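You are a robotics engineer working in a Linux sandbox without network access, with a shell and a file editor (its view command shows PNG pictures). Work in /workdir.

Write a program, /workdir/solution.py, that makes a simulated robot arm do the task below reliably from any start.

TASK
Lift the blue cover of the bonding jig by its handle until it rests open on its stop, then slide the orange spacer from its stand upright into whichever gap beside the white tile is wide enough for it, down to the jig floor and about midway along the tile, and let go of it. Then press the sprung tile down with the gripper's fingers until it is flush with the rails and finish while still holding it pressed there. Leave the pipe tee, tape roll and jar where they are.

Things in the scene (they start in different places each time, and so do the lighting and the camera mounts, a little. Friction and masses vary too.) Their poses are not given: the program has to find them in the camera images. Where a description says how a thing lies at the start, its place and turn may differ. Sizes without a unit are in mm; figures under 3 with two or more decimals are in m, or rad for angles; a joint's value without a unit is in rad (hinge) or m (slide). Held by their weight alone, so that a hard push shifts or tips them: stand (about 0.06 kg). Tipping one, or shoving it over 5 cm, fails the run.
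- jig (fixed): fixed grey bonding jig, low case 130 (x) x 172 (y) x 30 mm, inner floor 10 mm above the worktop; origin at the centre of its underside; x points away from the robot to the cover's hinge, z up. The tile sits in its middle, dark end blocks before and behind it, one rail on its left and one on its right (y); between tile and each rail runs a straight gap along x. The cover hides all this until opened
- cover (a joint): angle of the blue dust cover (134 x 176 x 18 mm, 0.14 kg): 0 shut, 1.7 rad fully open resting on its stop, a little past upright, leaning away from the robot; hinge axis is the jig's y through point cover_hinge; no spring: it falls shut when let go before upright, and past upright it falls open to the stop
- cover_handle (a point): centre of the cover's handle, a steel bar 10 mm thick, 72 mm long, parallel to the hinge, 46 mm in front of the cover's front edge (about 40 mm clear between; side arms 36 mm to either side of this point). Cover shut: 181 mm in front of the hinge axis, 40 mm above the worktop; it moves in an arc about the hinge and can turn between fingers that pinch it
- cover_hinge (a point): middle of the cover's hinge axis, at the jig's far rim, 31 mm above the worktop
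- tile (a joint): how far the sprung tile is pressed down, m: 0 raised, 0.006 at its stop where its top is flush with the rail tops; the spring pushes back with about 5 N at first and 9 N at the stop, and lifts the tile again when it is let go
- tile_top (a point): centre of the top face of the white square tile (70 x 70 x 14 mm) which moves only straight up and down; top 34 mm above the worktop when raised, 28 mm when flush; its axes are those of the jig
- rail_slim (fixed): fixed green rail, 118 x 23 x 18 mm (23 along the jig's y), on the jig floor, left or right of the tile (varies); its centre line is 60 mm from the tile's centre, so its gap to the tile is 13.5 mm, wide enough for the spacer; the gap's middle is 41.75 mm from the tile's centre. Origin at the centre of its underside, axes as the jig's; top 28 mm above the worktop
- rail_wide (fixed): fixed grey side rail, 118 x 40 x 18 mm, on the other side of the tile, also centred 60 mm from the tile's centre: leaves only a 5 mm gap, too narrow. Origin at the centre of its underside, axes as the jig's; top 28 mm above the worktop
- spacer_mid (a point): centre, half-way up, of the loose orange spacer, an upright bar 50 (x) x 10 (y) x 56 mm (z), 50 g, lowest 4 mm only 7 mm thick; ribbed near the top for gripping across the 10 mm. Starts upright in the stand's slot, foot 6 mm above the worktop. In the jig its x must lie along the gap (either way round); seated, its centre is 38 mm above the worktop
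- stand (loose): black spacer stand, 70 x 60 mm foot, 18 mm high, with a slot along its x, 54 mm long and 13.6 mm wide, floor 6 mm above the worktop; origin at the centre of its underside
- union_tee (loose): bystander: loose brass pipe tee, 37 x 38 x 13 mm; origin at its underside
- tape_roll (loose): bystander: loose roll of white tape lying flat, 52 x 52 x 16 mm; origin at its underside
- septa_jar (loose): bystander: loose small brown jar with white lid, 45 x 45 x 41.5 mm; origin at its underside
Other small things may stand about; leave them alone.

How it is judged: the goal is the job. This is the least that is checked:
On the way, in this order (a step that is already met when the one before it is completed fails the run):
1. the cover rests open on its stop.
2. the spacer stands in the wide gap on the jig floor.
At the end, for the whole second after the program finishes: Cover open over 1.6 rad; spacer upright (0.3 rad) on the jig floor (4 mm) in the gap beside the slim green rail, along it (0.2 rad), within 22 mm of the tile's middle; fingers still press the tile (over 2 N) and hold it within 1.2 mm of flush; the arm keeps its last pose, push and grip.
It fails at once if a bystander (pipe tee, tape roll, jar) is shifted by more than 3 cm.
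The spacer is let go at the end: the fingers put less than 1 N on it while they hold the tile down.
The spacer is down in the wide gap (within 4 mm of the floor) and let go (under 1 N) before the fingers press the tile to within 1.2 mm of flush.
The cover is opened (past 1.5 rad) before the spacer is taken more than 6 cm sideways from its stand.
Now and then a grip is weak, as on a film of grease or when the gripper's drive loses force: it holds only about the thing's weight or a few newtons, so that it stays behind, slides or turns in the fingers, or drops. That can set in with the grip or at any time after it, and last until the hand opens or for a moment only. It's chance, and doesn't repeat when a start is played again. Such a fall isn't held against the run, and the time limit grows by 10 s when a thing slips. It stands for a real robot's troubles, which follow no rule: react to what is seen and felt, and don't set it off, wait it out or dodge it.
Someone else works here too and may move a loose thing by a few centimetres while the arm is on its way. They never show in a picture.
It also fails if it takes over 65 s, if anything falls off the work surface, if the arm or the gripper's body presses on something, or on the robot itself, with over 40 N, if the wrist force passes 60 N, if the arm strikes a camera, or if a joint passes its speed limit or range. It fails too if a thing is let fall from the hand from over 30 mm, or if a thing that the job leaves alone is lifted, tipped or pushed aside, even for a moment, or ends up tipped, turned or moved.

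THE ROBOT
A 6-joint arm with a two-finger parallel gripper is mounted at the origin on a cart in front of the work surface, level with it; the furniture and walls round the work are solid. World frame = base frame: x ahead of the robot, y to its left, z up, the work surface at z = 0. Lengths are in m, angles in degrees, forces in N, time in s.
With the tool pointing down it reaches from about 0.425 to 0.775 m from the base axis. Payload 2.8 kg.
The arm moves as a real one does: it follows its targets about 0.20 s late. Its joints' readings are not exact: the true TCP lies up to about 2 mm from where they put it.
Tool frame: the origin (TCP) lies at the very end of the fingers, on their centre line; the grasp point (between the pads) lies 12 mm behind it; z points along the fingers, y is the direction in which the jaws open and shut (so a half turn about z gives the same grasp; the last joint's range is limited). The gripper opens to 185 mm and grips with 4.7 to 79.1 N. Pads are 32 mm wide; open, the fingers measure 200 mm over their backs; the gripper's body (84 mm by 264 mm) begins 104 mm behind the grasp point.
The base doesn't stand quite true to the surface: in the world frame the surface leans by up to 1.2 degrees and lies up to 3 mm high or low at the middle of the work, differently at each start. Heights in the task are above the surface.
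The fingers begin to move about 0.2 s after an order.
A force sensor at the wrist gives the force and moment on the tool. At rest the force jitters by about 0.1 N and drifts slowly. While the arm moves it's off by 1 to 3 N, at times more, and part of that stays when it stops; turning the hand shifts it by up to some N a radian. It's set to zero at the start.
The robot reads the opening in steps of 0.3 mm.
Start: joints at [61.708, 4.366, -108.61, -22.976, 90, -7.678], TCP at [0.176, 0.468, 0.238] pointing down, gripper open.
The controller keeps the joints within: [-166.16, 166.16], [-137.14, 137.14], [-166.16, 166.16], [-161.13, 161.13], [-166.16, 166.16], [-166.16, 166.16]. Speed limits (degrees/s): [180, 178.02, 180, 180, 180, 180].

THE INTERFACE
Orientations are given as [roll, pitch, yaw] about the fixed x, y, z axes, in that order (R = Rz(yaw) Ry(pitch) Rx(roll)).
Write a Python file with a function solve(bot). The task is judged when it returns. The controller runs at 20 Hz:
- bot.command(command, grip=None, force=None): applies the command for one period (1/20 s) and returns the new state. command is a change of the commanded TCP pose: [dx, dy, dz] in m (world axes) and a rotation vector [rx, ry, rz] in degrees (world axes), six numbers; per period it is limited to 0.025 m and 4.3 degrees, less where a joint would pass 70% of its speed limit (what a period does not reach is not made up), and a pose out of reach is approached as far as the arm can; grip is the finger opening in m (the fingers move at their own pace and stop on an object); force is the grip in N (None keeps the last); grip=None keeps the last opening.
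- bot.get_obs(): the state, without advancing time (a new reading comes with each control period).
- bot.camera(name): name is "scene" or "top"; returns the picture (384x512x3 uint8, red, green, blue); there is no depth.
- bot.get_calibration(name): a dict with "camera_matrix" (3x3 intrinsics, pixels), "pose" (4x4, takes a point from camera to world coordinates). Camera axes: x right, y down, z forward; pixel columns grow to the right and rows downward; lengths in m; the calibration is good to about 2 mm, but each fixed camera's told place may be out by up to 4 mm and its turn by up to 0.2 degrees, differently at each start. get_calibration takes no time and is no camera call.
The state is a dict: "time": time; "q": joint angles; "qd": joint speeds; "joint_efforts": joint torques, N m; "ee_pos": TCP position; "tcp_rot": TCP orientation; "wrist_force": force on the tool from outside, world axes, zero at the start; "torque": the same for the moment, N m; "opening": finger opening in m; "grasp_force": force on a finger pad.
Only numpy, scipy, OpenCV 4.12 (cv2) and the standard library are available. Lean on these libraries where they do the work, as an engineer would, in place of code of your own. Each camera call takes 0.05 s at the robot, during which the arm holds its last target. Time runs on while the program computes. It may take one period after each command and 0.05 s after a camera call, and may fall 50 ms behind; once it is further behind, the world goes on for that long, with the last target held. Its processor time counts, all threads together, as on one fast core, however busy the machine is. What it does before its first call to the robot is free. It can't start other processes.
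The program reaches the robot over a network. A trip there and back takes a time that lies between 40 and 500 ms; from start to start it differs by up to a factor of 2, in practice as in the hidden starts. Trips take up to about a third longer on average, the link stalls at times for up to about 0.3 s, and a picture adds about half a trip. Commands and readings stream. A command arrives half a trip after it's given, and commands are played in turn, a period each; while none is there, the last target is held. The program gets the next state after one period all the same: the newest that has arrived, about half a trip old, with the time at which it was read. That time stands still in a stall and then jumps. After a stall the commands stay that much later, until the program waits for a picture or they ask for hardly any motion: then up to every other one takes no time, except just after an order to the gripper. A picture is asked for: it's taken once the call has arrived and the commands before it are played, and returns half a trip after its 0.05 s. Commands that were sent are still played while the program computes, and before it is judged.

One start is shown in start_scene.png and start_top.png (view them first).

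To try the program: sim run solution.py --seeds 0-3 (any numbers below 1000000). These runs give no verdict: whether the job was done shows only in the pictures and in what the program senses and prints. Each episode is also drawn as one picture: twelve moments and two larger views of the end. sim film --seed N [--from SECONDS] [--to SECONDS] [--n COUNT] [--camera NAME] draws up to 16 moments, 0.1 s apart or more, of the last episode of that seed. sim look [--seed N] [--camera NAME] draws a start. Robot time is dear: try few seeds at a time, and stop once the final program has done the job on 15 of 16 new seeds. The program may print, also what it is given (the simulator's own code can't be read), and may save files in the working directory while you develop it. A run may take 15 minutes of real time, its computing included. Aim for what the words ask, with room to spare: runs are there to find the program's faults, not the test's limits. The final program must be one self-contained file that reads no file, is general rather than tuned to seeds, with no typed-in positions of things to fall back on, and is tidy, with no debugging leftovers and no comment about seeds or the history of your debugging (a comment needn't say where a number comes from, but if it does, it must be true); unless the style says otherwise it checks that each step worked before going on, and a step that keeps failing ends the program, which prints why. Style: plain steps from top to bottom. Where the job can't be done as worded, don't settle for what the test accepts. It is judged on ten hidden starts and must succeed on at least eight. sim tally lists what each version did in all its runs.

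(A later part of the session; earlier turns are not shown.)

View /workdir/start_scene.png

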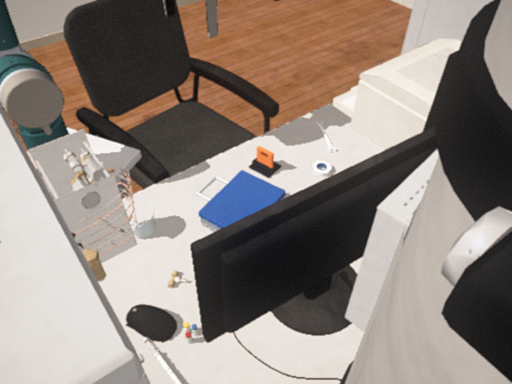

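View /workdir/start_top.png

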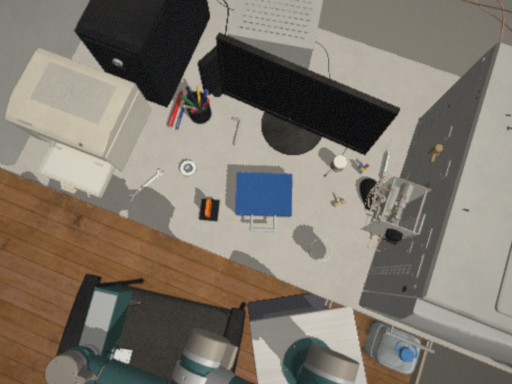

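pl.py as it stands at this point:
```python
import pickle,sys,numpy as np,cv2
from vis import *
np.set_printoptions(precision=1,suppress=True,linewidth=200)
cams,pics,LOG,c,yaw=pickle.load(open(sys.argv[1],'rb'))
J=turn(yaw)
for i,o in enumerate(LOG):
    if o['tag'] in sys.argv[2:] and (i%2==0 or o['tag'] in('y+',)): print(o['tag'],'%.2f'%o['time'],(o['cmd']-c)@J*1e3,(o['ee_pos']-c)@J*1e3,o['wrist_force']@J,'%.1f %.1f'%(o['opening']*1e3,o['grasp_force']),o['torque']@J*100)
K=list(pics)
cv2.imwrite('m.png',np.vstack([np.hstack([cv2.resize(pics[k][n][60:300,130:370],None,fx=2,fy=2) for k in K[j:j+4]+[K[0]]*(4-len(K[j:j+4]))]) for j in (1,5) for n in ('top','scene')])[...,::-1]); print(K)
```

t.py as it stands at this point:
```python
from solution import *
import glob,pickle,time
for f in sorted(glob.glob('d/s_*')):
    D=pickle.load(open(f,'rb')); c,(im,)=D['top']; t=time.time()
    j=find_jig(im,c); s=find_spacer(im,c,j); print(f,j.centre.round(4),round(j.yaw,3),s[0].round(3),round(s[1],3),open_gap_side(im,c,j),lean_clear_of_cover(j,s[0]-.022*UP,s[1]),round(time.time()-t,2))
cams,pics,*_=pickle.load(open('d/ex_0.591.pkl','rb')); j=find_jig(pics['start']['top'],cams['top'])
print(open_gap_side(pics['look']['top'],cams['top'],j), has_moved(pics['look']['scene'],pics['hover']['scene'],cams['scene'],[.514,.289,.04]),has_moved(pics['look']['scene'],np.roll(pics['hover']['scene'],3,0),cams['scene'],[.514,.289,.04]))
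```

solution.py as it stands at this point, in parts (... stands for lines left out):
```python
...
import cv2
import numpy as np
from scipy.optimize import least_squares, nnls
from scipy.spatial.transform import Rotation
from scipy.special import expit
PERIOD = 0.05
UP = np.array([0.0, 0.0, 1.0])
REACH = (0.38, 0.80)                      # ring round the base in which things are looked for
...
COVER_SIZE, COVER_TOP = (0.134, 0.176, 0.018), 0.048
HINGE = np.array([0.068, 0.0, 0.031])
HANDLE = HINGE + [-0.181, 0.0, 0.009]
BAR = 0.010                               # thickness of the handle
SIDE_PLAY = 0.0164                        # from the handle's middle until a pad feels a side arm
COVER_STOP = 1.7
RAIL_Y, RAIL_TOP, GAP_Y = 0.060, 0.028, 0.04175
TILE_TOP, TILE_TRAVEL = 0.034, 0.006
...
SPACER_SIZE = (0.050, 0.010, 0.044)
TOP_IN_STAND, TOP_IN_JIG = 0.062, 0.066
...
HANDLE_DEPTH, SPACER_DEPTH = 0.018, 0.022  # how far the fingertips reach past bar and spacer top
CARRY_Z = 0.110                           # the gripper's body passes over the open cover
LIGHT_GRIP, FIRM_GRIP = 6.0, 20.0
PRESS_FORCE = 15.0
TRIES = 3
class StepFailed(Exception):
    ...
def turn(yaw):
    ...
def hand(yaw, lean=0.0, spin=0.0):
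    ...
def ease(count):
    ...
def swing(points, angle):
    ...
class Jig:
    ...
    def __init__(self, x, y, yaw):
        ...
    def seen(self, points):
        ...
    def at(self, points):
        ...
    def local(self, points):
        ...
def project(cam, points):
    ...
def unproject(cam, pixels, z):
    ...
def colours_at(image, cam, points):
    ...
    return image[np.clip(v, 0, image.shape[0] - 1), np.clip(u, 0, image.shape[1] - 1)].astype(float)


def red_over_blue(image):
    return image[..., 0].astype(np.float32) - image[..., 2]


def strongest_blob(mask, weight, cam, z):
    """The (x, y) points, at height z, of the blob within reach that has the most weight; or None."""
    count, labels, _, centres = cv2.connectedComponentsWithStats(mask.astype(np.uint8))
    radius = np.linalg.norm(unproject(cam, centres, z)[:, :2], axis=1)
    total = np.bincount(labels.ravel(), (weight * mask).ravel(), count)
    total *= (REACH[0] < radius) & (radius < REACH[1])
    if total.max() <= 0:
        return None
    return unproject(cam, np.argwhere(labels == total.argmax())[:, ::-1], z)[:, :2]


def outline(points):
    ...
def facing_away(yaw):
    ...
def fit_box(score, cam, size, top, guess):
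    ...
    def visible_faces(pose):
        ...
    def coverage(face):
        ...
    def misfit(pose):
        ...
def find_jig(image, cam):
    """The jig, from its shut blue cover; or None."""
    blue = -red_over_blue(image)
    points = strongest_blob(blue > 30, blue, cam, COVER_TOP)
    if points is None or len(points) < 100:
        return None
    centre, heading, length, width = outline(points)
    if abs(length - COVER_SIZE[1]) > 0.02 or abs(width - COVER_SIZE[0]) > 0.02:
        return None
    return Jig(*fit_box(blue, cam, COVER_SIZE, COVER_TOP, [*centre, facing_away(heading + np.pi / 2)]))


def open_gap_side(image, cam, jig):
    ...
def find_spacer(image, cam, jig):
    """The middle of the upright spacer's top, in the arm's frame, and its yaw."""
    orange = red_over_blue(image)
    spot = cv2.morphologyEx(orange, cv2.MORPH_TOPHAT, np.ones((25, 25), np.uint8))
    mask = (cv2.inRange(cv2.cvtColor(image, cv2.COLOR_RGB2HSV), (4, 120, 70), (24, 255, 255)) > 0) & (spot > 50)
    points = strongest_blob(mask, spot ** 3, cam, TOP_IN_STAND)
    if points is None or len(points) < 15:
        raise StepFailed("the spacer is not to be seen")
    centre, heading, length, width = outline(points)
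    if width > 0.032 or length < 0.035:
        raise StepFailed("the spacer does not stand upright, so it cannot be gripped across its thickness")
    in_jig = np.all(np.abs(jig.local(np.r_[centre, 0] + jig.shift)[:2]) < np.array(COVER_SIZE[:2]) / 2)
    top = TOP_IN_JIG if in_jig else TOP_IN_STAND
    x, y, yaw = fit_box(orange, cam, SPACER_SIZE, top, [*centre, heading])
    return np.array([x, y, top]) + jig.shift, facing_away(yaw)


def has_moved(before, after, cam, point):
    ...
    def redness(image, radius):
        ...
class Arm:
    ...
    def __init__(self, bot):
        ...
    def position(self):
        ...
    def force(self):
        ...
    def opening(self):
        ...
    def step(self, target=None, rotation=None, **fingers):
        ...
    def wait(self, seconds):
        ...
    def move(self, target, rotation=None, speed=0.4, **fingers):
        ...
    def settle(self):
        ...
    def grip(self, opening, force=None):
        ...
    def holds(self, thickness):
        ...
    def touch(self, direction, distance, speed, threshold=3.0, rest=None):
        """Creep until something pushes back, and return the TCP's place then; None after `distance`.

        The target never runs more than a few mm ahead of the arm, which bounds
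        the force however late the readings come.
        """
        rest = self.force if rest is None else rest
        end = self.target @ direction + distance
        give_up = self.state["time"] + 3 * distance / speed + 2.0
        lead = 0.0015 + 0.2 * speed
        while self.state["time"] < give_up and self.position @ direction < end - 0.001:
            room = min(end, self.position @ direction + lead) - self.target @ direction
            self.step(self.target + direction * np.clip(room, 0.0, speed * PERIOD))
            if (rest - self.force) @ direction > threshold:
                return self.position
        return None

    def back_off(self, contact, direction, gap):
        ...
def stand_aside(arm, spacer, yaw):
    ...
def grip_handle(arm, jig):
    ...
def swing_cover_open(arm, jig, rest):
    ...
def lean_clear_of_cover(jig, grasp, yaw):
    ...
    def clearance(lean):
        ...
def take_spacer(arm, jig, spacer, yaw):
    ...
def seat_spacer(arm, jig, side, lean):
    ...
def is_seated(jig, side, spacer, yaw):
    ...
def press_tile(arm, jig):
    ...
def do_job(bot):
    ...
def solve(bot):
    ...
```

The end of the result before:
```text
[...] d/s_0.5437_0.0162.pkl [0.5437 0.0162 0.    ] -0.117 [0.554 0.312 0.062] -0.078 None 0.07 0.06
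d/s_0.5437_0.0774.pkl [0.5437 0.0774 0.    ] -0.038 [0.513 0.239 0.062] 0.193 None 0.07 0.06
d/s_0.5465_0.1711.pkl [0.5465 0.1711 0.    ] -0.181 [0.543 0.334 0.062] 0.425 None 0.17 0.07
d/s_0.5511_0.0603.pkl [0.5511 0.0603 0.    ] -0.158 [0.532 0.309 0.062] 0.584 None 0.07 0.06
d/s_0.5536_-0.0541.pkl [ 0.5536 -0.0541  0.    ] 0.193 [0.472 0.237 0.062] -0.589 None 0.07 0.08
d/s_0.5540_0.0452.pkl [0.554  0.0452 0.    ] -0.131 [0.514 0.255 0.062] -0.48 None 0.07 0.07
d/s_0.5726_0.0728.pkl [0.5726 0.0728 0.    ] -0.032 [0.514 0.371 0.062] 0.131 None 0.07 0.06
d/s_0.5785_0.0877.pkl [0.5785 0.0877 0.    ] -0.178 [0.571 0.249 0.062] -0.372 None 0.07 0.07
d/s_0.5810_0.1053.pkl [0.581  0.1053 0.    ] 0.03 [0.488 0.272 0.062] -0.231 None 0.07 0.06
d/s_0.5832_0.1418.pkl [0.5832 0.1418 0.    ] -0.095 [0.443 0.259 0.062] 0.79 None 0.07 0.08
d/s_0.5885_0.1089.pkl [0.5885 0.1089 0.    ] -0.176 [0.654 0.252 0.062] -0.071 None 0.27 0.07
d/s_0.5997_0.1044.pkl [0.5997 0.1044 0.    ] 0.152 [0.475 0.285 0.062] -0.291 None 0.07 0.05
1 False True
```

```bash
cd /workdir; cat > r.sh <<'E'
cat solution.py harness.py > dev.py; sim run dev.py --seeds $1
E
sh r.sh 26,15,22,23
```

```text
seed 26: ran (15.15 s)
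  peaks (forces smoothed over 0.04 s; joint_speed as a share of its limit): {'wrist_N': 17.97, 'joint_speed': 0.63}
  printed:
    jig [ 0.539 -0.076  0.   ] 0.124
    spacer(mm, jig frame, cam) [ 71.5 299.5  62. ] 0.031
    stopped: the spacer does not stand upright, so it cannot be gripped across its thickness
    shift [ 6.2 -4.3  0. ] grip_ha@0.2:13N swing_c@6.5:20N stand_a@11.4:3N
seed 15: ran (19.56 s)
  peaks (forces smoothed over 0.04 s; joint_speed as a share of its limit): {'wrist_N': 16.99, 'joint_speed': 0.56}
  printed:
    jig [0.588 0.109 0.   ] -0.176
    spacer(mm, jig frame, cam) [ 39.3 152.4  62. ] 0.105
    the cover is not open
    stopped: the fingers did not find the handle's side arm
    shift [ 4.1 -3.9  0. ] grip_ha@0.2:14N swing_c@5.8:17N stand_a@10.8:2N grip_ha@13.0:2N
seed 22: ran (15.04 s)
  peaks (forces smoothed over 0.04 s; joint_speed as a share of its limit): {'wrist_N': 19.19, 'joint_speed': 0.63}
  printed:
    jig [ 0.53  -0.048  0.   ] 0.096
    spacer(mm, jig frame, cam) [ 45.1 225.2  62. ] -0.013
    stopped: the spacer does not stand upright, so it cannot be gripped across its thickness
    shift [3.  0.6 0. ] grip_ha@0.2:13N swing_c@6.5:19N stand_a@11.5:3N
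seed 23: ran (37.67 s)
  peaks (forces smoothed over 0.04 s; joint_speed as a share of its limit): {'wrist_N': 33.13, 'joint_speed': 0.58}
  printed:
    jig [0.52  0.196 0.   ] -0.148
    spacer(mm, jig frame, cam) [-41.7 147.4  62. ] 0.092
    spacer(mm, jig frame, cam) [-41.7 147.4  62. ] 0.089
    spacer(mm, jig frame, cam) [ 0.2 42.6 66. ] -0.009
    done: the tile is held 5.9 mm down with 12.0 N
    shift [0.5 1.1 0. ] grip_ha@0.2:17N swing_c@5.7:18N stand_a@10.8:6N take_sp@13.2:6N seat_sp@19.2:20N stand_a@25.7:6N press_t@27.4:36N
seed 15 drawn, picture: /workdir/pics/film_31_15.png
seed 22 drawn, picture: /workdir/pics/film_31_22.png
seed 23 drawn, picture: /workdir/pics/film_31_23.png
seed 26 drawn, picture: /workdir/pics/film_31_26.png
4 run
```

```bash
cd /workdir; cat > pl.py <<'E'
import pickle,sys,numpy as np,cv2
from solution import *
np.set_printoptions(precision=1,suppress=True,linewidth=200)
cams,pics,LOG,c,yaw=pickle.load(open(sys.argv[1],'rb'))
J=turn(yaw).as_matrix(); t0,t1,k=float(sys.argv[2]),float(sys.argv[3]),int(sys.argv[4])
for i,o in enumerate(LOG):
    if t0<=o['time']<=t1 and i%k==0: print(o['tag'][-22:],'%.2f'%o['time'],(o['cmd']-c)@J*1e3,(o['ee_pos']-c)@J*1e3,o['wrist_force']@J,'%.1f %.1f'%(o['opening']*1e3,o['grasp_force']))
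E
cat > ps.py <<'E'
import pickle,sys,numpy as np,cv2
T=[]
for f in sys.argv[1:]:
    cams,pics,*_=pickle.load(open(f,'rb'))
    for t,n,im in pics[1:]:
        i=cv2.resize(im[70:310,120:360],None,fx=2,fy=2); cv2.putText(i,f'{f[4:-4]} {t:.1f}',(5,20),0,.6,(255,255,0),2); T.append(i)
T+=[T[0]*0]*(-len(T)%4)
cv2.imwrite('m.png',np.vstack([np.hstack(T[i:i+4]) for i in range(0,len(T),4)])[...,::-1])
E
python ps.py d/r_*; python pl.py d/r_0.520_0.196.pkl 29 40 2;  python pl.py d/r_0.588_0.109.pkl 2 11 3
```

View /workdir/m.png

```text
press_tile/move 29.04 [ 0.   0.  82.7] [ -1.9   2.4 109.5] [-1.8 -5.1  0.4] 0.3 0.0
press_tile/move 29.14 [ 0.  0. 68.] [  2.    2.9 104.5] [-1.2 -4.4  1.5] 0.3 0.0
press_tile/move 29.24 [ 0.   0.  55.8] [ 3.2  3.  93.6] [-1.4 -4.9  1. ] 0.3 0.0
press_tile/move 29.34 [ 0.   0.  48.9] [ 2.8  2.7 79.6] [-2.2 -4.9  0.1] 0.3 0.0
press_tile/settle/wait 29.44 [ 0.  0. 48.] [ 2.3  2.5 66.4] [-1.6 -4.7 -0.6] 0.3 0.0
press_tile/settle/wait 29.54 [ 0.  0. 48.] [ 1.7  2.2 56.8] [-1.2 -5.1 -0.9] 0.3 0.0
press_tile/settle/wait 29.64 [ 0.  0. 48.] [ 1.   1.7 52. ] [-1.6 -5.  -0.5] 0.3 0.0
press_tile/settle 29.74 [ 0.  0. 48.] [ 1.   1.3 50.7] [-1.2 -5.1  0.1] 0.3 0.0
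press_tile/settle 29.84 [ 0.  0. 48.] [ 1.   1.  50.3] [-1.4 -4.9 -0. ] 0.3 0.0
press_tile/touch 29.94 [ 0.   0.  46.8] [ 0.8  0.8 49.9] [-1.4 -5.1  0.3] 0.3 0.0
press_tile/touch 30.04 [ 0.   0.  45.7] [ 0.6  0.7 49.3] [-1.4 -5.   0.3] 0.3 0.0
press_tile/touch 30.14 [ 0.   0.  45.1] [ 0.5  0.6 48.5] [-1.5 -5.1  0.4] 0.3 0.0
press_tile/touch 30.24 [ 0.  0. 44.] [ 0.3  0.5 47.2] [-1.4 -5.   0.3] 0.3 0.0
press_tile/touch 30.34 [ 0.   0.  42.9] [ 0.2  0.5 46.3] [-1.3 -4.9  0.2] 0.3 0.0
press_tile/touch 30.44 [ 0.  0. 42.] [ 0.2  0.5 45.4] [-1.5 -5.   0.5] 0.3 0.0
press_tile/touch 30.54 [ 0.  0. 41.] [ 0.2  0.5 44.3] [-1.4 -4.9  0.1] 0.3 0.0
press_tile/touch 30.64 [ 0.   0.  39.9] [ 0.2  0.4 43.3] [-1.5 -5.   0.2] 0.3 0.0
press_tile/touch 30.74 [ 0.  0. 39.] [ 0.2  0.4 42.4] [-1.2 -5.1  0.4] 0.3 0.0
press_tile/touch 30.84 [ 0.  0. 38.] [ 0.2  0.5 41.4] [-1.6 -5.1  0.1] 0.3 0.0
press_tile/touch 30.94 [ 0.   0.  36.9] [ 0.2  0.5 40.3] [-1.3 -4.9  0.4] 0.3 0.0
press_tile/touch 31.04 [ 0.  0. 36.] [ 0.2  0.5 39.4] [-1.4 -5.   0.2] 0.3 0.0
press_tile/touch 31.14 [ 0.  0. 35.] [ 0.2  0.4 38.4] [-1.3 -5.   0.2] 0.3 0.0
press_tile/touch 31.24 [ 0.  0. 34.] [ 0.2  0.5 37.4] [-1.2 -5.2  0.1] 0.3 0.0
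press_tile/touch 31.34 [ 0.  0. 33.] [ 0.3  0.5 36.5] [-4.1 -6.4  4.2] 0.3 2.0
press_tile/touch 31.44 [ 0.  0. 33.] [ 0.3  0.5 35.6] [-4.1 -6.6  4.9] 0.3 2.3
press_tile/touch 31.54 [ 0.   0.  32.8] [ 0.3  0.5 34.7] [-4.1 -6.8  5.3] 0.3 2.6
press_tile/touch 31.64 [ 0.   0.  32.4] [ 0.3  0.5 34.2] [-4.3 -7.   5.5] 0.3 2.8
press_tile/touch 31.74 [ 0.  0. 32.] [ 0.3  0.5 33.9] [-4.7 -6.7  5.8] 0.3 2.9
press_tile/touch 31.84 [ 0.   0.  31.6] [ 0.3  0.5 33.6] [-4.9 -6.7  6. ] 0.3 3.0
press_tile/touch 31.94 [ 0.   0.  31.2] [ 0.3  0.5 33.3] [-5.1 -6.9  6.4] 0.3 3.1
press_tile/touch 32.04 [ 0.   0.  30.8] [ 0.3  0.4 32.9] [-5.3 -6.9  6.6] 0.3 3.2
press_tile/touch 32.14 [ 0.   0.  30.4] [ 0.3  0.5 32.5] [-5.2 -6.8  7. ] 0.3 3.3
press_tile/touch 32.24 [ 0.  0. 30.] [ 0.3  0.5 32.1] [-5.7 -7.1  7. ] 0.3 3.5
press_tile/touch 32.34 [ 0.   0.  29.6] [ 0.3  0.5 31.8] [-5.5 -7.3  7.4] 0.3 3.6
press_tile/touch 32.44 [ 0.   0.  29.3] [ 0.3  0.4 31.4] [-5.9 -7.5  7.8] 0.3 3.7
press_tile/touch 32.54 [ 0.   0.  28.9] [ 0.3  0.5 31. ] [-6.1 -7.7  8. ] 0.3 3.9
press_tile/touch 32.64 [ 0.   0.  28.5] [ 0.3  0.5 30.6] [-7.2 -8.  10.2] 0.3 5.1
press_tile/wait 32.74 [ 0.   0.  28.3] [ 0.4  0.5 30.5] [-12.5  -9.9  17.3] 0.3 8.6
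press_tile/wait 32.84 [ 0.   0.  28.3] [ 0.4  0.5 30.5] [-16.2 -11.8  22.7] 0.3 11.3
press_tile/wait 32.94 [ 0.   0.  28.3] [ 0.4  0.5 30.4] [-18.3 -12.7  25.8] 0.3 12.8
press_tile/wait 33.04 [ 0.   0.  28.3] [ 0.4  0.5 30.5] [-19.  -13.   26.5] 0.3 13.2
press_tile 33.14 [ 0.  0. 29.] [ 0.5  0.5 30.5] [-19.3 -13.   26.9] 0.3 13.4
press_tile/wait 33.24 [ 0.  0. 29.] [ 0.5  0.5 30.4] [-19.4 -13.   27. ] 0.3 13.4
press_tile/wait 33.34 [ 0.  0. 29.] [ 0.5  0.5 30.4] [-19.3 -13.   27. ] 0.3 13.4
press_tile/wait 33.44 [ 0.  0. 29.] [ 0.5  0.5 30.5] [-19.4 -13.1  27.1] 0.3 13.4
press_tile/wait 33.54 [ 0.  0. 29.] [ 0.5  0.5 30.5] [-19.3 -12.9  27. ] 0.3 13.4
press_tile/wait 33.64 [ 0.   0.  29.8] [ 0.5  0.5 30.4] [-19.4 -12.9  26.9] 0.3 13.4
press_tile/wait 33.74 [ 0.   0.  29.8] [ 0.5  0.5 30.4] [-19.4 -13.   26.9] 0.3 13.4
press_tile/wait 33.84 [ 0.   0.  29.8] [ 0.4  0.5 30.4] [-19.5 -12.9  27.1] 0.3 13.4
press_tile/wait 33.94 [ 0.   0.  29.8] [ 0.5  0.5 30.5] [-19.3 -12.9  26.9] 0.3 13.4
press_tile 34.04 [ 0.   0.  30.5] [ 0.5  0.5 30.4] [-19.5 -13.   27. ] 0.3 13.4
press_tile/wait 34.14 [ 0.   0.  30.5] [ 0.5  0.5 30.4] [-19.4 -13.   27.1] 0.3 13.4
press_tile/wait 34.24 [ 0.   0.  30.5] [ 0.5  0.5 30.5] [-19.5 -13.   27. ] 0.3 13.4
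press_tile/wait 34.34 [ 0.   0.  30.5] [ 0.5  0.5 30.5] [-19.4 -13.   27. ] 0.3 13.4
press_tile/wait 34.44 [ 0.   0.  30.5] [ 0.4  0.5 30.4] [-19.4 -12.8  27. ] 0.3 13.4
press_tile/wait 34.54 [ 0.   0.  31.2] [ 0.5  0.5 30.4] [-19.4 -13.1  27. ] 0.3 13.4
press_tile/wait 34.64 [ 0.   0.  31.2] [ 0.4  0.5 30.6] [-13.2 -10.2  19.8] 0.3 9.8
press_tile/wait 34.74 [ 0.   0.  31.2] [ 0.4  0.4 30.6] [-8.2 -8.1 14.4] 0.3 7.0
press_tile/wait 34.84 [ 0.   0.  31.2] [ 0.3  0.4 30.6] [-6.4 -7.3 12.6] 0.3 6.2
press_tile 34.94 [ 0.  0. 31.] [ 0.3  0.4 30.6] [-5.7 -6.9 12.2] 0.3 5.9
press_tile/wait 35.04 [ 0.  0. 31.] [ 0.3  0.4 30.6] [-5.5 -6.7 11.9] 0.3 5.8
press_tile/wait 35.14 [ 0.  0. 31.] [ 0.3  0.4 30.6] [-5.5 -6.8 12. ] 0.3 5.8
press_tile/wait 35.24 [ 0.  0. 31.] [ 0.3  0.4 30.6] [-5.4 -6.8 12. ] 0.3 5.8
press_tile/wait 35.34 [ 0.  0. 31.] [ 0.3  0.4 30.6] [-5.4 -6.8 11.9] 0.3 5.8
press_tile/wait 35.44 [ 0.   0.  30.9] [ 0.3  0.4 30.7] [-5.6 -6.6 12. ] 0.3 5.8
press_tile/wait 35.54 [ 0.   0.  30.9] [ 0.3  0.4 30.6] [-5.6 -6.8 11.9] 0.3 5.8
press_tile/wait 35.64 [ 0.   0.  30.9] [ 0.3  0.4 30.6] [-5.5 -6.9 12. ] 0.3 5.8
press_tile/wait 35.74 [ 0.   0.  30.9] [ 0.3  0.4 30.6] [-5.6 -6.9 12. ] 0.3 5.8
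press_tile 35.84 [ 0.   0.  30.7] [ 0.3  0.4 30.6] [-5.6 -6.8 12. ] 0.3 5.8
press_tile/wait 35.94 [ 0.   0.  30.7] [ 0.3  0.4 30.6] [-5.4 -6.8 12. ] 0.3 5.8
press_tile/wait 36.04 [ 0.   0.  30.7] [ 0.3  0.4 30.6] [-5.6 -6.7 11.9] 0.3 5.8
press_tile/wait 36.14 [ 0.   0.  30.7] [ 0.3  0.5 30.6] [-5.3 -6.8 12. ] 0.3 5.8
press_tile/wait 36.24 [ 0.   0.  30.7] [ 0.3  0.4 30.6] [-5.4 -6.7 11.9] 0.3 5.8
grip_handle/move 2.12 [-117.7    6.2   89. ] [-128.8   12.8   97. ] [-0.5 -0.5 -0.6] 39.9 0.0
grip_handle/move 2.27 [-117.7    6.2   74.5] [-120.4    8.    93.7] [ 0.  -0.6  0. ] 39.9 0.0
grip_handle/move 2.42 [-117.7    6.2   53.3] [-115.2    8.2   88.2] [0.1 0.2 1.5] 39.9 0.0
grip_handle/move 2.58 [-117.7    6.2   33.6] [-113.9    8.4   72.6] [-0.5 -0.2  0.7] 39.9 0.0
grip_handle/move 2.73 [-117.7    6.2   22.8] [-114.4    8.1   51.9] [-0.3  0.7  0. ] 39.9 0.0
rip_handle/settle/wait 2.88 [-117.7    6.2   22. ] [-115.2    7.8   34.4] [-0.6  0.2 -0.9] 39.9 0.0
rip_handle/settle/wait 3.02 [-117.7    6.2   22. ] [-116.1    7.4   26. ] [-0.2 -0.1 -0.1] 39.9 0.0
grip_handle/settle 3.17 [-117.7    6.2   22. ] [-116.5    7.1   24.4] [-0.2 -0.1  0. ] 39.9 0.0
grip_handle/touch 3.33 [-117.7    7.7   22. ] [-116.8    7.    23.8] [-0.4  0.1  0. ] 39.9 0.0
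grip_handle/touch 3.48 [-117.7    9.9   22. ] [-117.2    6.9   23.2] [-0.3  0.2  0.3] 39.9 0.0
grip_handle/touch 3.62 [-117.7   11.3   22. ] [-117.5    6.9   22.6] [-0.4 -0.   0.2] 39.9 0.0
grip_handle/touch 3.77 [-117.7   12.6   22. ] [-118.3    9.    22.3] [-0.6  0.1  0.2] 39.9 0.0
grip_handle/touch 3.92 [-117.7   14.8   22. ] [-117.8   11.2   22.7] [-0.3 -0.   0.2] 39.9 0.0
grip_handle/touch 4.08 [-117.7   17.1   22. ] [-117.7   13.5   22.8] [-0.5  0.1 -0. ] 39.9 0.0
grip_handle/touch 4.22 [-117.7   19.3   22. ] [-117.7   15.8   22.8] [-0.4 -0.2 -0.1] 39.9 0.2
grip_handle/move 4.38 [-117.7   15.1   22. ] [-117.6   16.9   22.5] [-1.8 -9.1  3. ] 39.9 4.6
grip_handle/move 4.53 [-117.7    1.3   22. ] [-117.5   17.    22.5] [ -3.6 -11.6   4.7] 39.9 5.7
rip_handle/settle/wait 4.67 [-117.7   -0.    22. ] [-117.2   13.1   21.9] [0.1 0.4 0.6] 39.9 0.0
rip_handle/settle/wait 4.83 [-117.7   -0.    22. ] [-118.5    4.6   21.1] [-0.5 -0.1 -0.2] 39.9 0.0
grip_handle/settle 4.97 [-117.7   -0.    22. ] [-117.9    1.8   22.1] [-0.4  0.   0.2] 39.9 0.0
grip_handle/grip/wait 5.12 [-117.7   -0.    22. ] [-117.6    1.    22.6] [-0.3  0.1  0.4] 39.9 0.0
grip_handle/grip/wait 5.28 [-117.7   -0.    22. ] [-117.6    0.7   22.7] [-0.3 -0.1  0.2] 38.7 0.0
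grip_handle/grip/wait 5.42 [-117.7   -0.    22. ] [-116.9    0.5   23.2] [13.5 -0.7  0.3] 17.8 6.3
grip_handle/grip/wait 5.58 [-117.7   -0.    22. ] [-115.9    0.5   24.1] [11.5  2.7 -1.1] 15.9 6.0
grip_handle/move 5.72 [-114.2   -0.    22. ] [-116.     0.5   24.1] [11.6  2.5 -1.3] 15.9 6.0
swing_cover_open 5.88 [-112.6    0.    22.6] [-115.7    0.5   24.2] [11.   4.  -1.9] 15.6 5.9
swing_cover_open 6.03 [-111.8   -0.    25.7] [-112.7    0.5   25.4] [ 6.5  3.1 -1.2] 10.0 6.2
swing_cover_open 6.17 [-111.    -0.    31.5] [-112.8    0.5   25. ] [ 5.8  3.3 -0.9] 10.0 6.0
swing_cover_open 6.33 [-109.7   -0.    39.7] [-112.6    0.4   28. ] [ 4.3  3.2 -1. ] 10.0 6.0
swing_cover_open 6.47 [-107.5   -0.    50.3] [-112.     0.4   33.9] [ 4.1  2.  -1.8] 10.0 6.0
swing_cover_open 6.62 [-104.2   -0.    62.8] [-110.8    0.3   42.2] [-1.9 -1.3 -0.8] 10.0 6.0
swing_cover_open 6.78 [-99.4  -0.   77. ] [-108.7    0.1   52.8] [-8.9 -3.3  0.6] 10.0 6.0
swing_cover_open 6.92 [-92.8  -0.   92.4] [-105.5   -0.    65.2] [-11.2  -4.5   1.9] 10.0 6.0
swing_cover_open 7.08 [-84.1  -0.  108.4] [-100.4   -0.3   79.4] [-12.7  -5.9   4.1] 10.3 6.0
swing_cover_open 7.22 [-73.1   0.  124.6] [-92.7  -0.5  95.2] [-12.2  -7.2   5.1] 11.9 6.0
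swing_cover_open 7.38 [-59.8   0.  140.1] [-82.9  -0.8 111.6] [-12.6  -8.8   7. ] 13.4 6.0
swing_cover_open 7.53 [-44.4   0.  154.5] [-70.9   0.4 128.2] [-4.6 -2.   2.8] 10.0 1.8
swing_cover_open 7.67 [-27.1  -0.  166.9] [-57.7   0.2 142.7] [-5.  -2.4  2.6] 10.0 6.0
swing_cover_open 7.83 [ -8.8   0.  177. ] [-40.3   0.  158.7] [ 5.7 -1.5 -8.2] 10.0 6.0
swing_cover_open 7.97 [ 10.    0.  184.8] [-22.2  -0.2 171.6] [-1.4 -3.7 -0.2] 10.0 6.0
swing_cover_open 8.12 [ 28.2  -0.  190.6] [ -3.7  -0.1 181.5] [-2.3 -2.9  0.4] 10.0 6.0
swing_cover_open 8.28 [ 45.5   0.  194.5] [ 14.8  -0.  188.9] [-1.2 -3.5  0.3] 10.0 6.0
swing_cover_open 8.43 [ 61.2  -0.  196.7] [ 32.6  -0.  194.3] [-1.1 -3.1  0. ] 10.0 6.0
swing_cover_open 8.57 [ 75.   -0.  197.7] [ 49.4   0.  197.8] [-1.1 -2.8 -0.2] 10.0 6.0
swing_cover_open 8.72 [ 86.4   0.  197.8] [ 64.6   0.  199.8] [-0.4 -2.2  0.2] 10.0 6.0
swing_cover_open 8.88 [ 95.2  -0.  197.4] [ 77.7  -0.  200.6] [-0.7 -2.8  0.2] 10.0 6.0
swing_cover_open 9.03 [101.3   0.  196.9] [ 88.4  -0.  200.5] [-0.4 -2.3 -0.2] 10.0 6.0
swing_cover_open 9.18 [104.6   0.  196.6] [ 96.7  -0.  199.7] [-0.3 -2.8  1.6] 10.0 6.0
swing_cover_open/wait 9.32 [105.3  -0.  196.5] [102.3  -0.  198.9] [ 0.2 -3.8  2.5] 10.0 6.0
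swing_cover_open/wait 9.47 [105.3  -0.  196.5] [104.9  -0.  198.4] [ 0.2 -4.3  3.7] 10.0 6.0
g_cover_open/grip/wait 9.62 [105.3  -0.  196.5] [105.6   0.  198.3] [ 0.1 -4.8  4.4] 10.0 6.0
g_cover_open/grip/wait 9.78 [105.3  -0.  196.5] [105.6   0.3 198. ] [-1.2  0.6 -0.5] 11.2 0.0
g_cover_open/grip/wait 9.93 [105.3  -0.  196.5] [105.5   0.3 197.3] [-0.4  0.3  0.1] 34.9 0.0
g_cover_open/grip/wait 10.07 [105.3  -0.  196.5] [105.5   0.3 197.2] [-0.4 -0.   0.4] 44.6 0.0
g_cover_open/grip/wait 10.22 [105.3  -0.  196.5] [105.5   0.3 197.3] [-0.4  0.2  0.4] 44.9 0.0
swing_cover_open/move 10.38 [ 99.4  -0.  207.1] [105.5   0.3 197.3] [-0.5  0.1  0.4] 44.9 0.0
swing_cover_open/move 10.53 [ 86.7  -0.  230. ] [105.2   0.2 199.8] [ 0.3  0.2 -0.5] 44.9 0.0
swing_cover_open/move 10.68 [ 77.6  -0.  246.4] [ 97.2  -0.1 214.5] [-0.1 -0.  -0.6] 44.9 0.0
stand_aside/move 10.82 [ 74.3   1.5 247. ] [ 87.    0.4 236.2] [-0.4  0.1  1.1] 44.9 0.0
stand_aside/move 10.97 [ 61.    9.  243.8] [ 80.1   0.6 247.3] [-0.9 -0.2  0.7] 44.9 0.0
```

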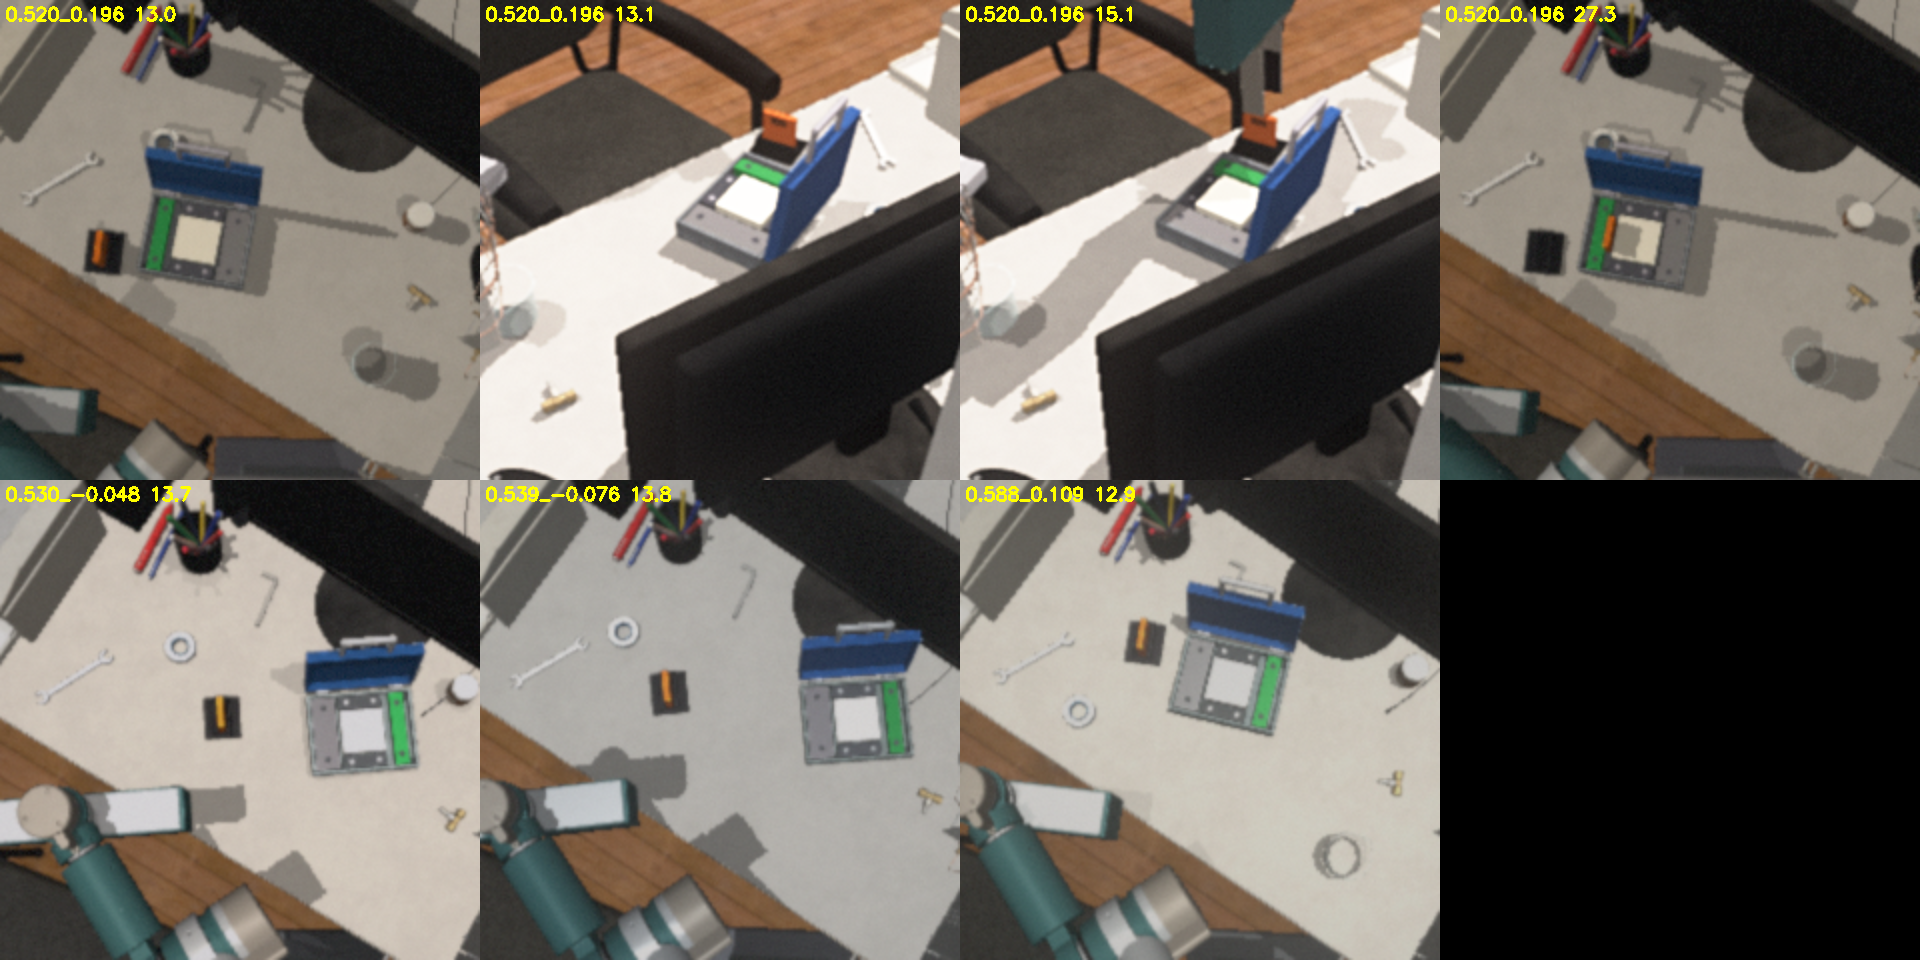

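```bash
cd /workdir; python - <<'E'
s=open('solution.py').read()
s=s.replace('''    """The (x, y) points, at height z, of the blob within reach that has the most weight; or None."""
    count, labels, _, centres = cv2.connectedComponentsWithStats(mask.astype(np.uint8))
    radius = np.linalg.norm(unproject(cam, centres, z)[:, :2], axis=1)
    total = np.bincount(labels.ravel(), (weight * mask).ravel(), count)
    total *= (REACH[0] < radius) & (radius < REACH[1])
    if total.max() <= 0:
        return None
    return unproject(cam, np.argwhere(labels == total.argmax())[:, ::-1], z)[:, :2]
''','''    """The (x, y) points, at height z, of the blob within reach that holds the highest weight; or None."""
    count, labels, stats, centres = cv2.connectedComponentsWithStats(mask.astype(np.uint8))
    radius = np.linalg.norm(unproject(cam, centres, z)[:, :2], axis=1)
    peak = np.zeros(count)
    np.maximum.at(peak, labels[mask], weight[mask])
    peak *= (REACH[0] < radius) & (radius < REACH[1]) & (stats[:, cv2.CC_STAT_AREA] >= least_area)
    if peak.max() <= 0:
        return None
    return unproject(cam, np.argwhere(labels == peak.argmax())[:, ::-1], z)[:, :2]
''').replace("def strongest_blob(mask, weight, cam, z):","def strongest_blob(mask, weight, least_area, cam, z):")
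s=s.replace('''blue > 30, blue, cam, COVER_TOP)
    if points is None or len(points) < 100:''','''blue > 30, blue, 1000, cam, COVER_TOP)
    if points is None:''')
s=s.replace('''    spot = cv2.morphologyEx(orange, cv2.MORPH_TOPHAT, np.ones((25, 25), np.uint8))
    mask = (cv2.inRange(cv2.cvtColor(image, cv2.COLOR_RGB2HSV), (4, 120, 70), (24, 255, 255)) > 0) & (spot > 50)
    points = strongest_blob(mask, spot ** 3, cam, TOP_IN_STAND)
    if points is None or len(points) < 15:''','''    # Wood and brass have the spacer's hue too, but are far less vivid.
    hsv = cv2.cvtColor(image, cv2.COLOR_RGB2HSV)
    vivid = cv2.blur(orange * hsv[..., 1] * (cv2.inRange(hsv, (4, 0, 0), (24, 255, 255)) > 0), (3, 3))
    points = strongest_blob((vivid > 0) & (orange > 50), vivid, 15, cam, TOP_IN_STAND)
    if points is None:''')
s=s.replace("lead = 0.0015 + 0.2 * speed","lead = 0.0028 + 0.13 * speed")
open('solution.py','w').write(s)
E
cat > t.py <<'E'
from solution import *
import glob,pickle,time
def items():
    for f in sorted(glob.glob('d/s_*')):
        D=pickle.load(open(f,'rb')); c,(im,)=D['top']; yield f,c,im,find_jig(im,c)
    for f in sorted(glob.glob('d/r_*')):
        cams,pics,*_=pickle.load(open(f,'rb')); c=cams['top']; j=find_jig(pics[0][2],c)
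        for t,n,im in pics[1:]:
            if n=='top': yield f,c,im,j
for f,c,im,j in items():
    orange=red_over_blue(im); hsv = cv2.cvtColor(im, cv2.COLOR_RGB2HSV)
    vivid = cv2.blur(orange * hsv[..., 1]/255 * (cv2.inRange(hsv, (4, 0, 0), (24, 255, 255)) > 0), (3, 3))
    W=unproject(c,np.mgrid[:384,:512][::-1].transpose(1,2,0),.062); r=np.linalg.norm(W[...,:2],axis=-1); vivid*=(r>.36)&(r<.82)
    k=np.unravel_index(vivid.argmax(),r.shape); a=vivid.max(); n=(vivid>.5*a)[k[0]-15:k[0]+15,k[1]-15:k[1]+15].sum(); vivid[k[0]-15:k[0]+15,k[1]-15:k[1]+15]=0
    lid = [[x, y, COVER_TOP-.004] for x in (-0.04, -0.01, 0.02) for y in (-0.06, -0.02, 0.02, 0.06)]
    col=colours_at(im,c,j.seen(swing(lid,1.7)))
    print(f,round(a),n,round(vivid.max()),W[np.unravel_index(vivid.argmax(),r.shape)].round(2),(col[:,2]-col[:,0]).astype(int),open_gap_side(im,c,j), [np.median(colours_at(im,c,j.seen([[x,sd*.06,.028] for x in np.linspace(-.05,.05,11)])),0) for sd in (1,-1)] if 'r_' in f else '')
E
python t.py
```

```text
d/s_0.5197_0.1957.pkl 125 61 64 [ 0.55 -0.27  0.06] [-22 -20 -20 -15 -22 -22 -22 -22 -22 -20 -22 -19] None 
d/s_0.5270_0.1253.pkl 68 55 40 [0.35 0.5  0.06] [ -8  -8  -8  -7  -7 -10  -9  -8  -9  -7  -7  -9] None 
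d/s_0.5279_0.0368.pkl 93 52 56 [ 0.55 -0.26  0.06] [-14 -12 -13 -14 -15 -14 -14 -13 -13 -14 -13 -14] None 
d/s_0.5303_-0.0480.pkl 106 57 45 [0.35 0.49 0.06] [ -4  -4 -13 -22 -18  -4 -22 -22 -22 -23 -22 -23] None 
d/s_0.5311_0.1371.pkl 85 55 61 [ 0.56 -0.26  0.06] [-10  -8  -9  -9  -9 -10 -10  -9  -9 -10  -8 -11] None 
d/s_0.5349_0.0814.pkl 131 54 60 [ 0.56 -0.27  0.06] [-12 -15 -13 -14 -14 -14 -12 -12 -15 -14 -13 -14] None 
d/s_0.5352_0.0310.pkl 121 69 44 [0.34 0.5  0.06] [ -4 -36 -31 -31  -6 -34 -32 -29 -33 -35 -32 -33] None 
d/s_0.5362_-0.0267.pkl 132 63 46 [ 0.55 -0.27  0.06] [ -5  -6  -6 -12  -5  -6 -13 -12 -11 -12 -14 -13] None 
d/s_0.5363_0.0252.pkl 103 51 66 [ 0.55 -0.26  0.06] [ -5 -13 -16 -16  -3 -13 -15 -17 -15 -16 -13 -14] None 
d/s_0.5373_0.1640.pkl 113 61 62 [ 0.55 -0.26  0.06] [ -9 -10 -10  -5 -11 -11 -10 -11 -11 -10 -10  -7] None 
d/s_0.5384_-0.0208.pkl 146 55 71 [ 0.55 -0.26  0.06] [ -8  -6  -2 -19  -7  -7 -17 -20 -20 -19 -20 -19] None 
d/s_0.5389_-0.0763.pkl 102 51 54 [ 0.55 -0.26  0.06] [ 0 -3 -2 -4 -6 -1 -5 -5 -6 -1 -4 -6] None 
d/s_0.5437_0.0162.pkl 125 60 64 [ 0.55 -0.26  0.06] [ -6  -3 -11 -10  -6  -6 -12 -13 -11 -10 -10 -12] None 
d/s_0.5437_0.0774.pkl 120 52 47 [0.34 0.5  0.06] [-16 -15 -18 -14 -15 -16 -15 -13 -15 -14 -16 -13] None 
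d/s_0.5465_0.1711.pkl 137 58 71 [ 0.54 -0.26  0.06] [-11 -12 -12  -6 -12 -12 -13  -7 -14 -13 -13  -7] None 
d/s_0.5511_0.0603.pkl 140 58 66 [ 0.55 -0.26  0.06] [ -8 -17 -16 -17  -7 -19 -17 -17 -19 -18 -18 -17] None 
d/s_0.5536_-0.0541.pkl 144 75 72 [ 0.55 -0.26  0.06] [ -9  -6  -5 -19  -9  -8  -5 -18 -11  -8 -14 -19] None 
d/s_0.5540_0.0452.pkl 108 63 72 [ 0.55 -0.26  0.06] [ -7 -16 -17 -17  -5 -18 -19 -20 -18 -19 -17 -17] None 
d/s_0.5726_0.0728.pkl 93 59 62 [ 0.55 -0.26  0.06] [ -4 -25 -26 -25  -4 -27 -28 -28 -22 -24 -27 -25] None 
d/s_0.5785_0.0877.pkl 125 67 72 [ 0.55 -0.26  0.06] [-6 -6 -4 -4 -5 -5 -5 -2 -5 -4 -5 -5] None 
d/s_0.5810_0.1053.pkl 88 58 41 [0.43 0.66 0.06] [-4 -4 -7 -3 -8 -3 -5 -6 -5 -3 -9 -5] None 
d/s_0.5832_0.1418.pkl 102 54 62 [ 0.55 -0.26  0.06] [-14 -13 -13 -14 -11 -11 -13 -12 -13 -12 -13 -15] None 
d/s_0.5885_0.1089.pkl 73 49 42 [0.33 0.48 0.06] [-16 -14 -14 -16 -18 -17 -15 -17 -16 -16 -16 -17] None 
d/s_0.5997_0.1044.pkl 96 73 49 [ 0.56 -0.26  0.06] [-18 -16 -16 -16 -17 -18 -17 -16 -18 -17 -16 -16] None 
d/r_0.520_0.196.pkl 124 62 62 [ 0.55 -0.27  0.06] [59 61 56 54 31 35 36 36 40 34 39 38] 1 [array([ 42., 121.,  61.]), array([106., 102.,  99.])]
d/r_0.520_0.196.pkl 121 56 61 [ 0.55 -0.27  0.06] [59 61 58 55 41 36 34 34 36 38 39 33] 1 [array([ 43., 121.,  60.]), array([106., 102.,  98.])]
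d/r_0.530_-0.048.pkl 104 57 44 [0.32 0.43 0.06] [64 69 63 70 38 36 36 38 45 39 44 45] -1 [array([144., 139., 141.]), array([ 69., 182.,  95.])]
d/r_0.539_-0.076.pkl 101 52 53 [ 0.55 -0.26  0.06] [59 51 46 48 40 45 41 37 35 39 39 35] -1 [array([130., 129., 134.]), array([ 61., 143.,  83.])]
d/r_0.588_0.109.pkl 72 50 39 [0.26 0.76 0.06] [35 30 29 28 15 16 14 12 14 12 12 12] None [array([154., 152., 150.]), array([ 86., 174., 102.])]
```

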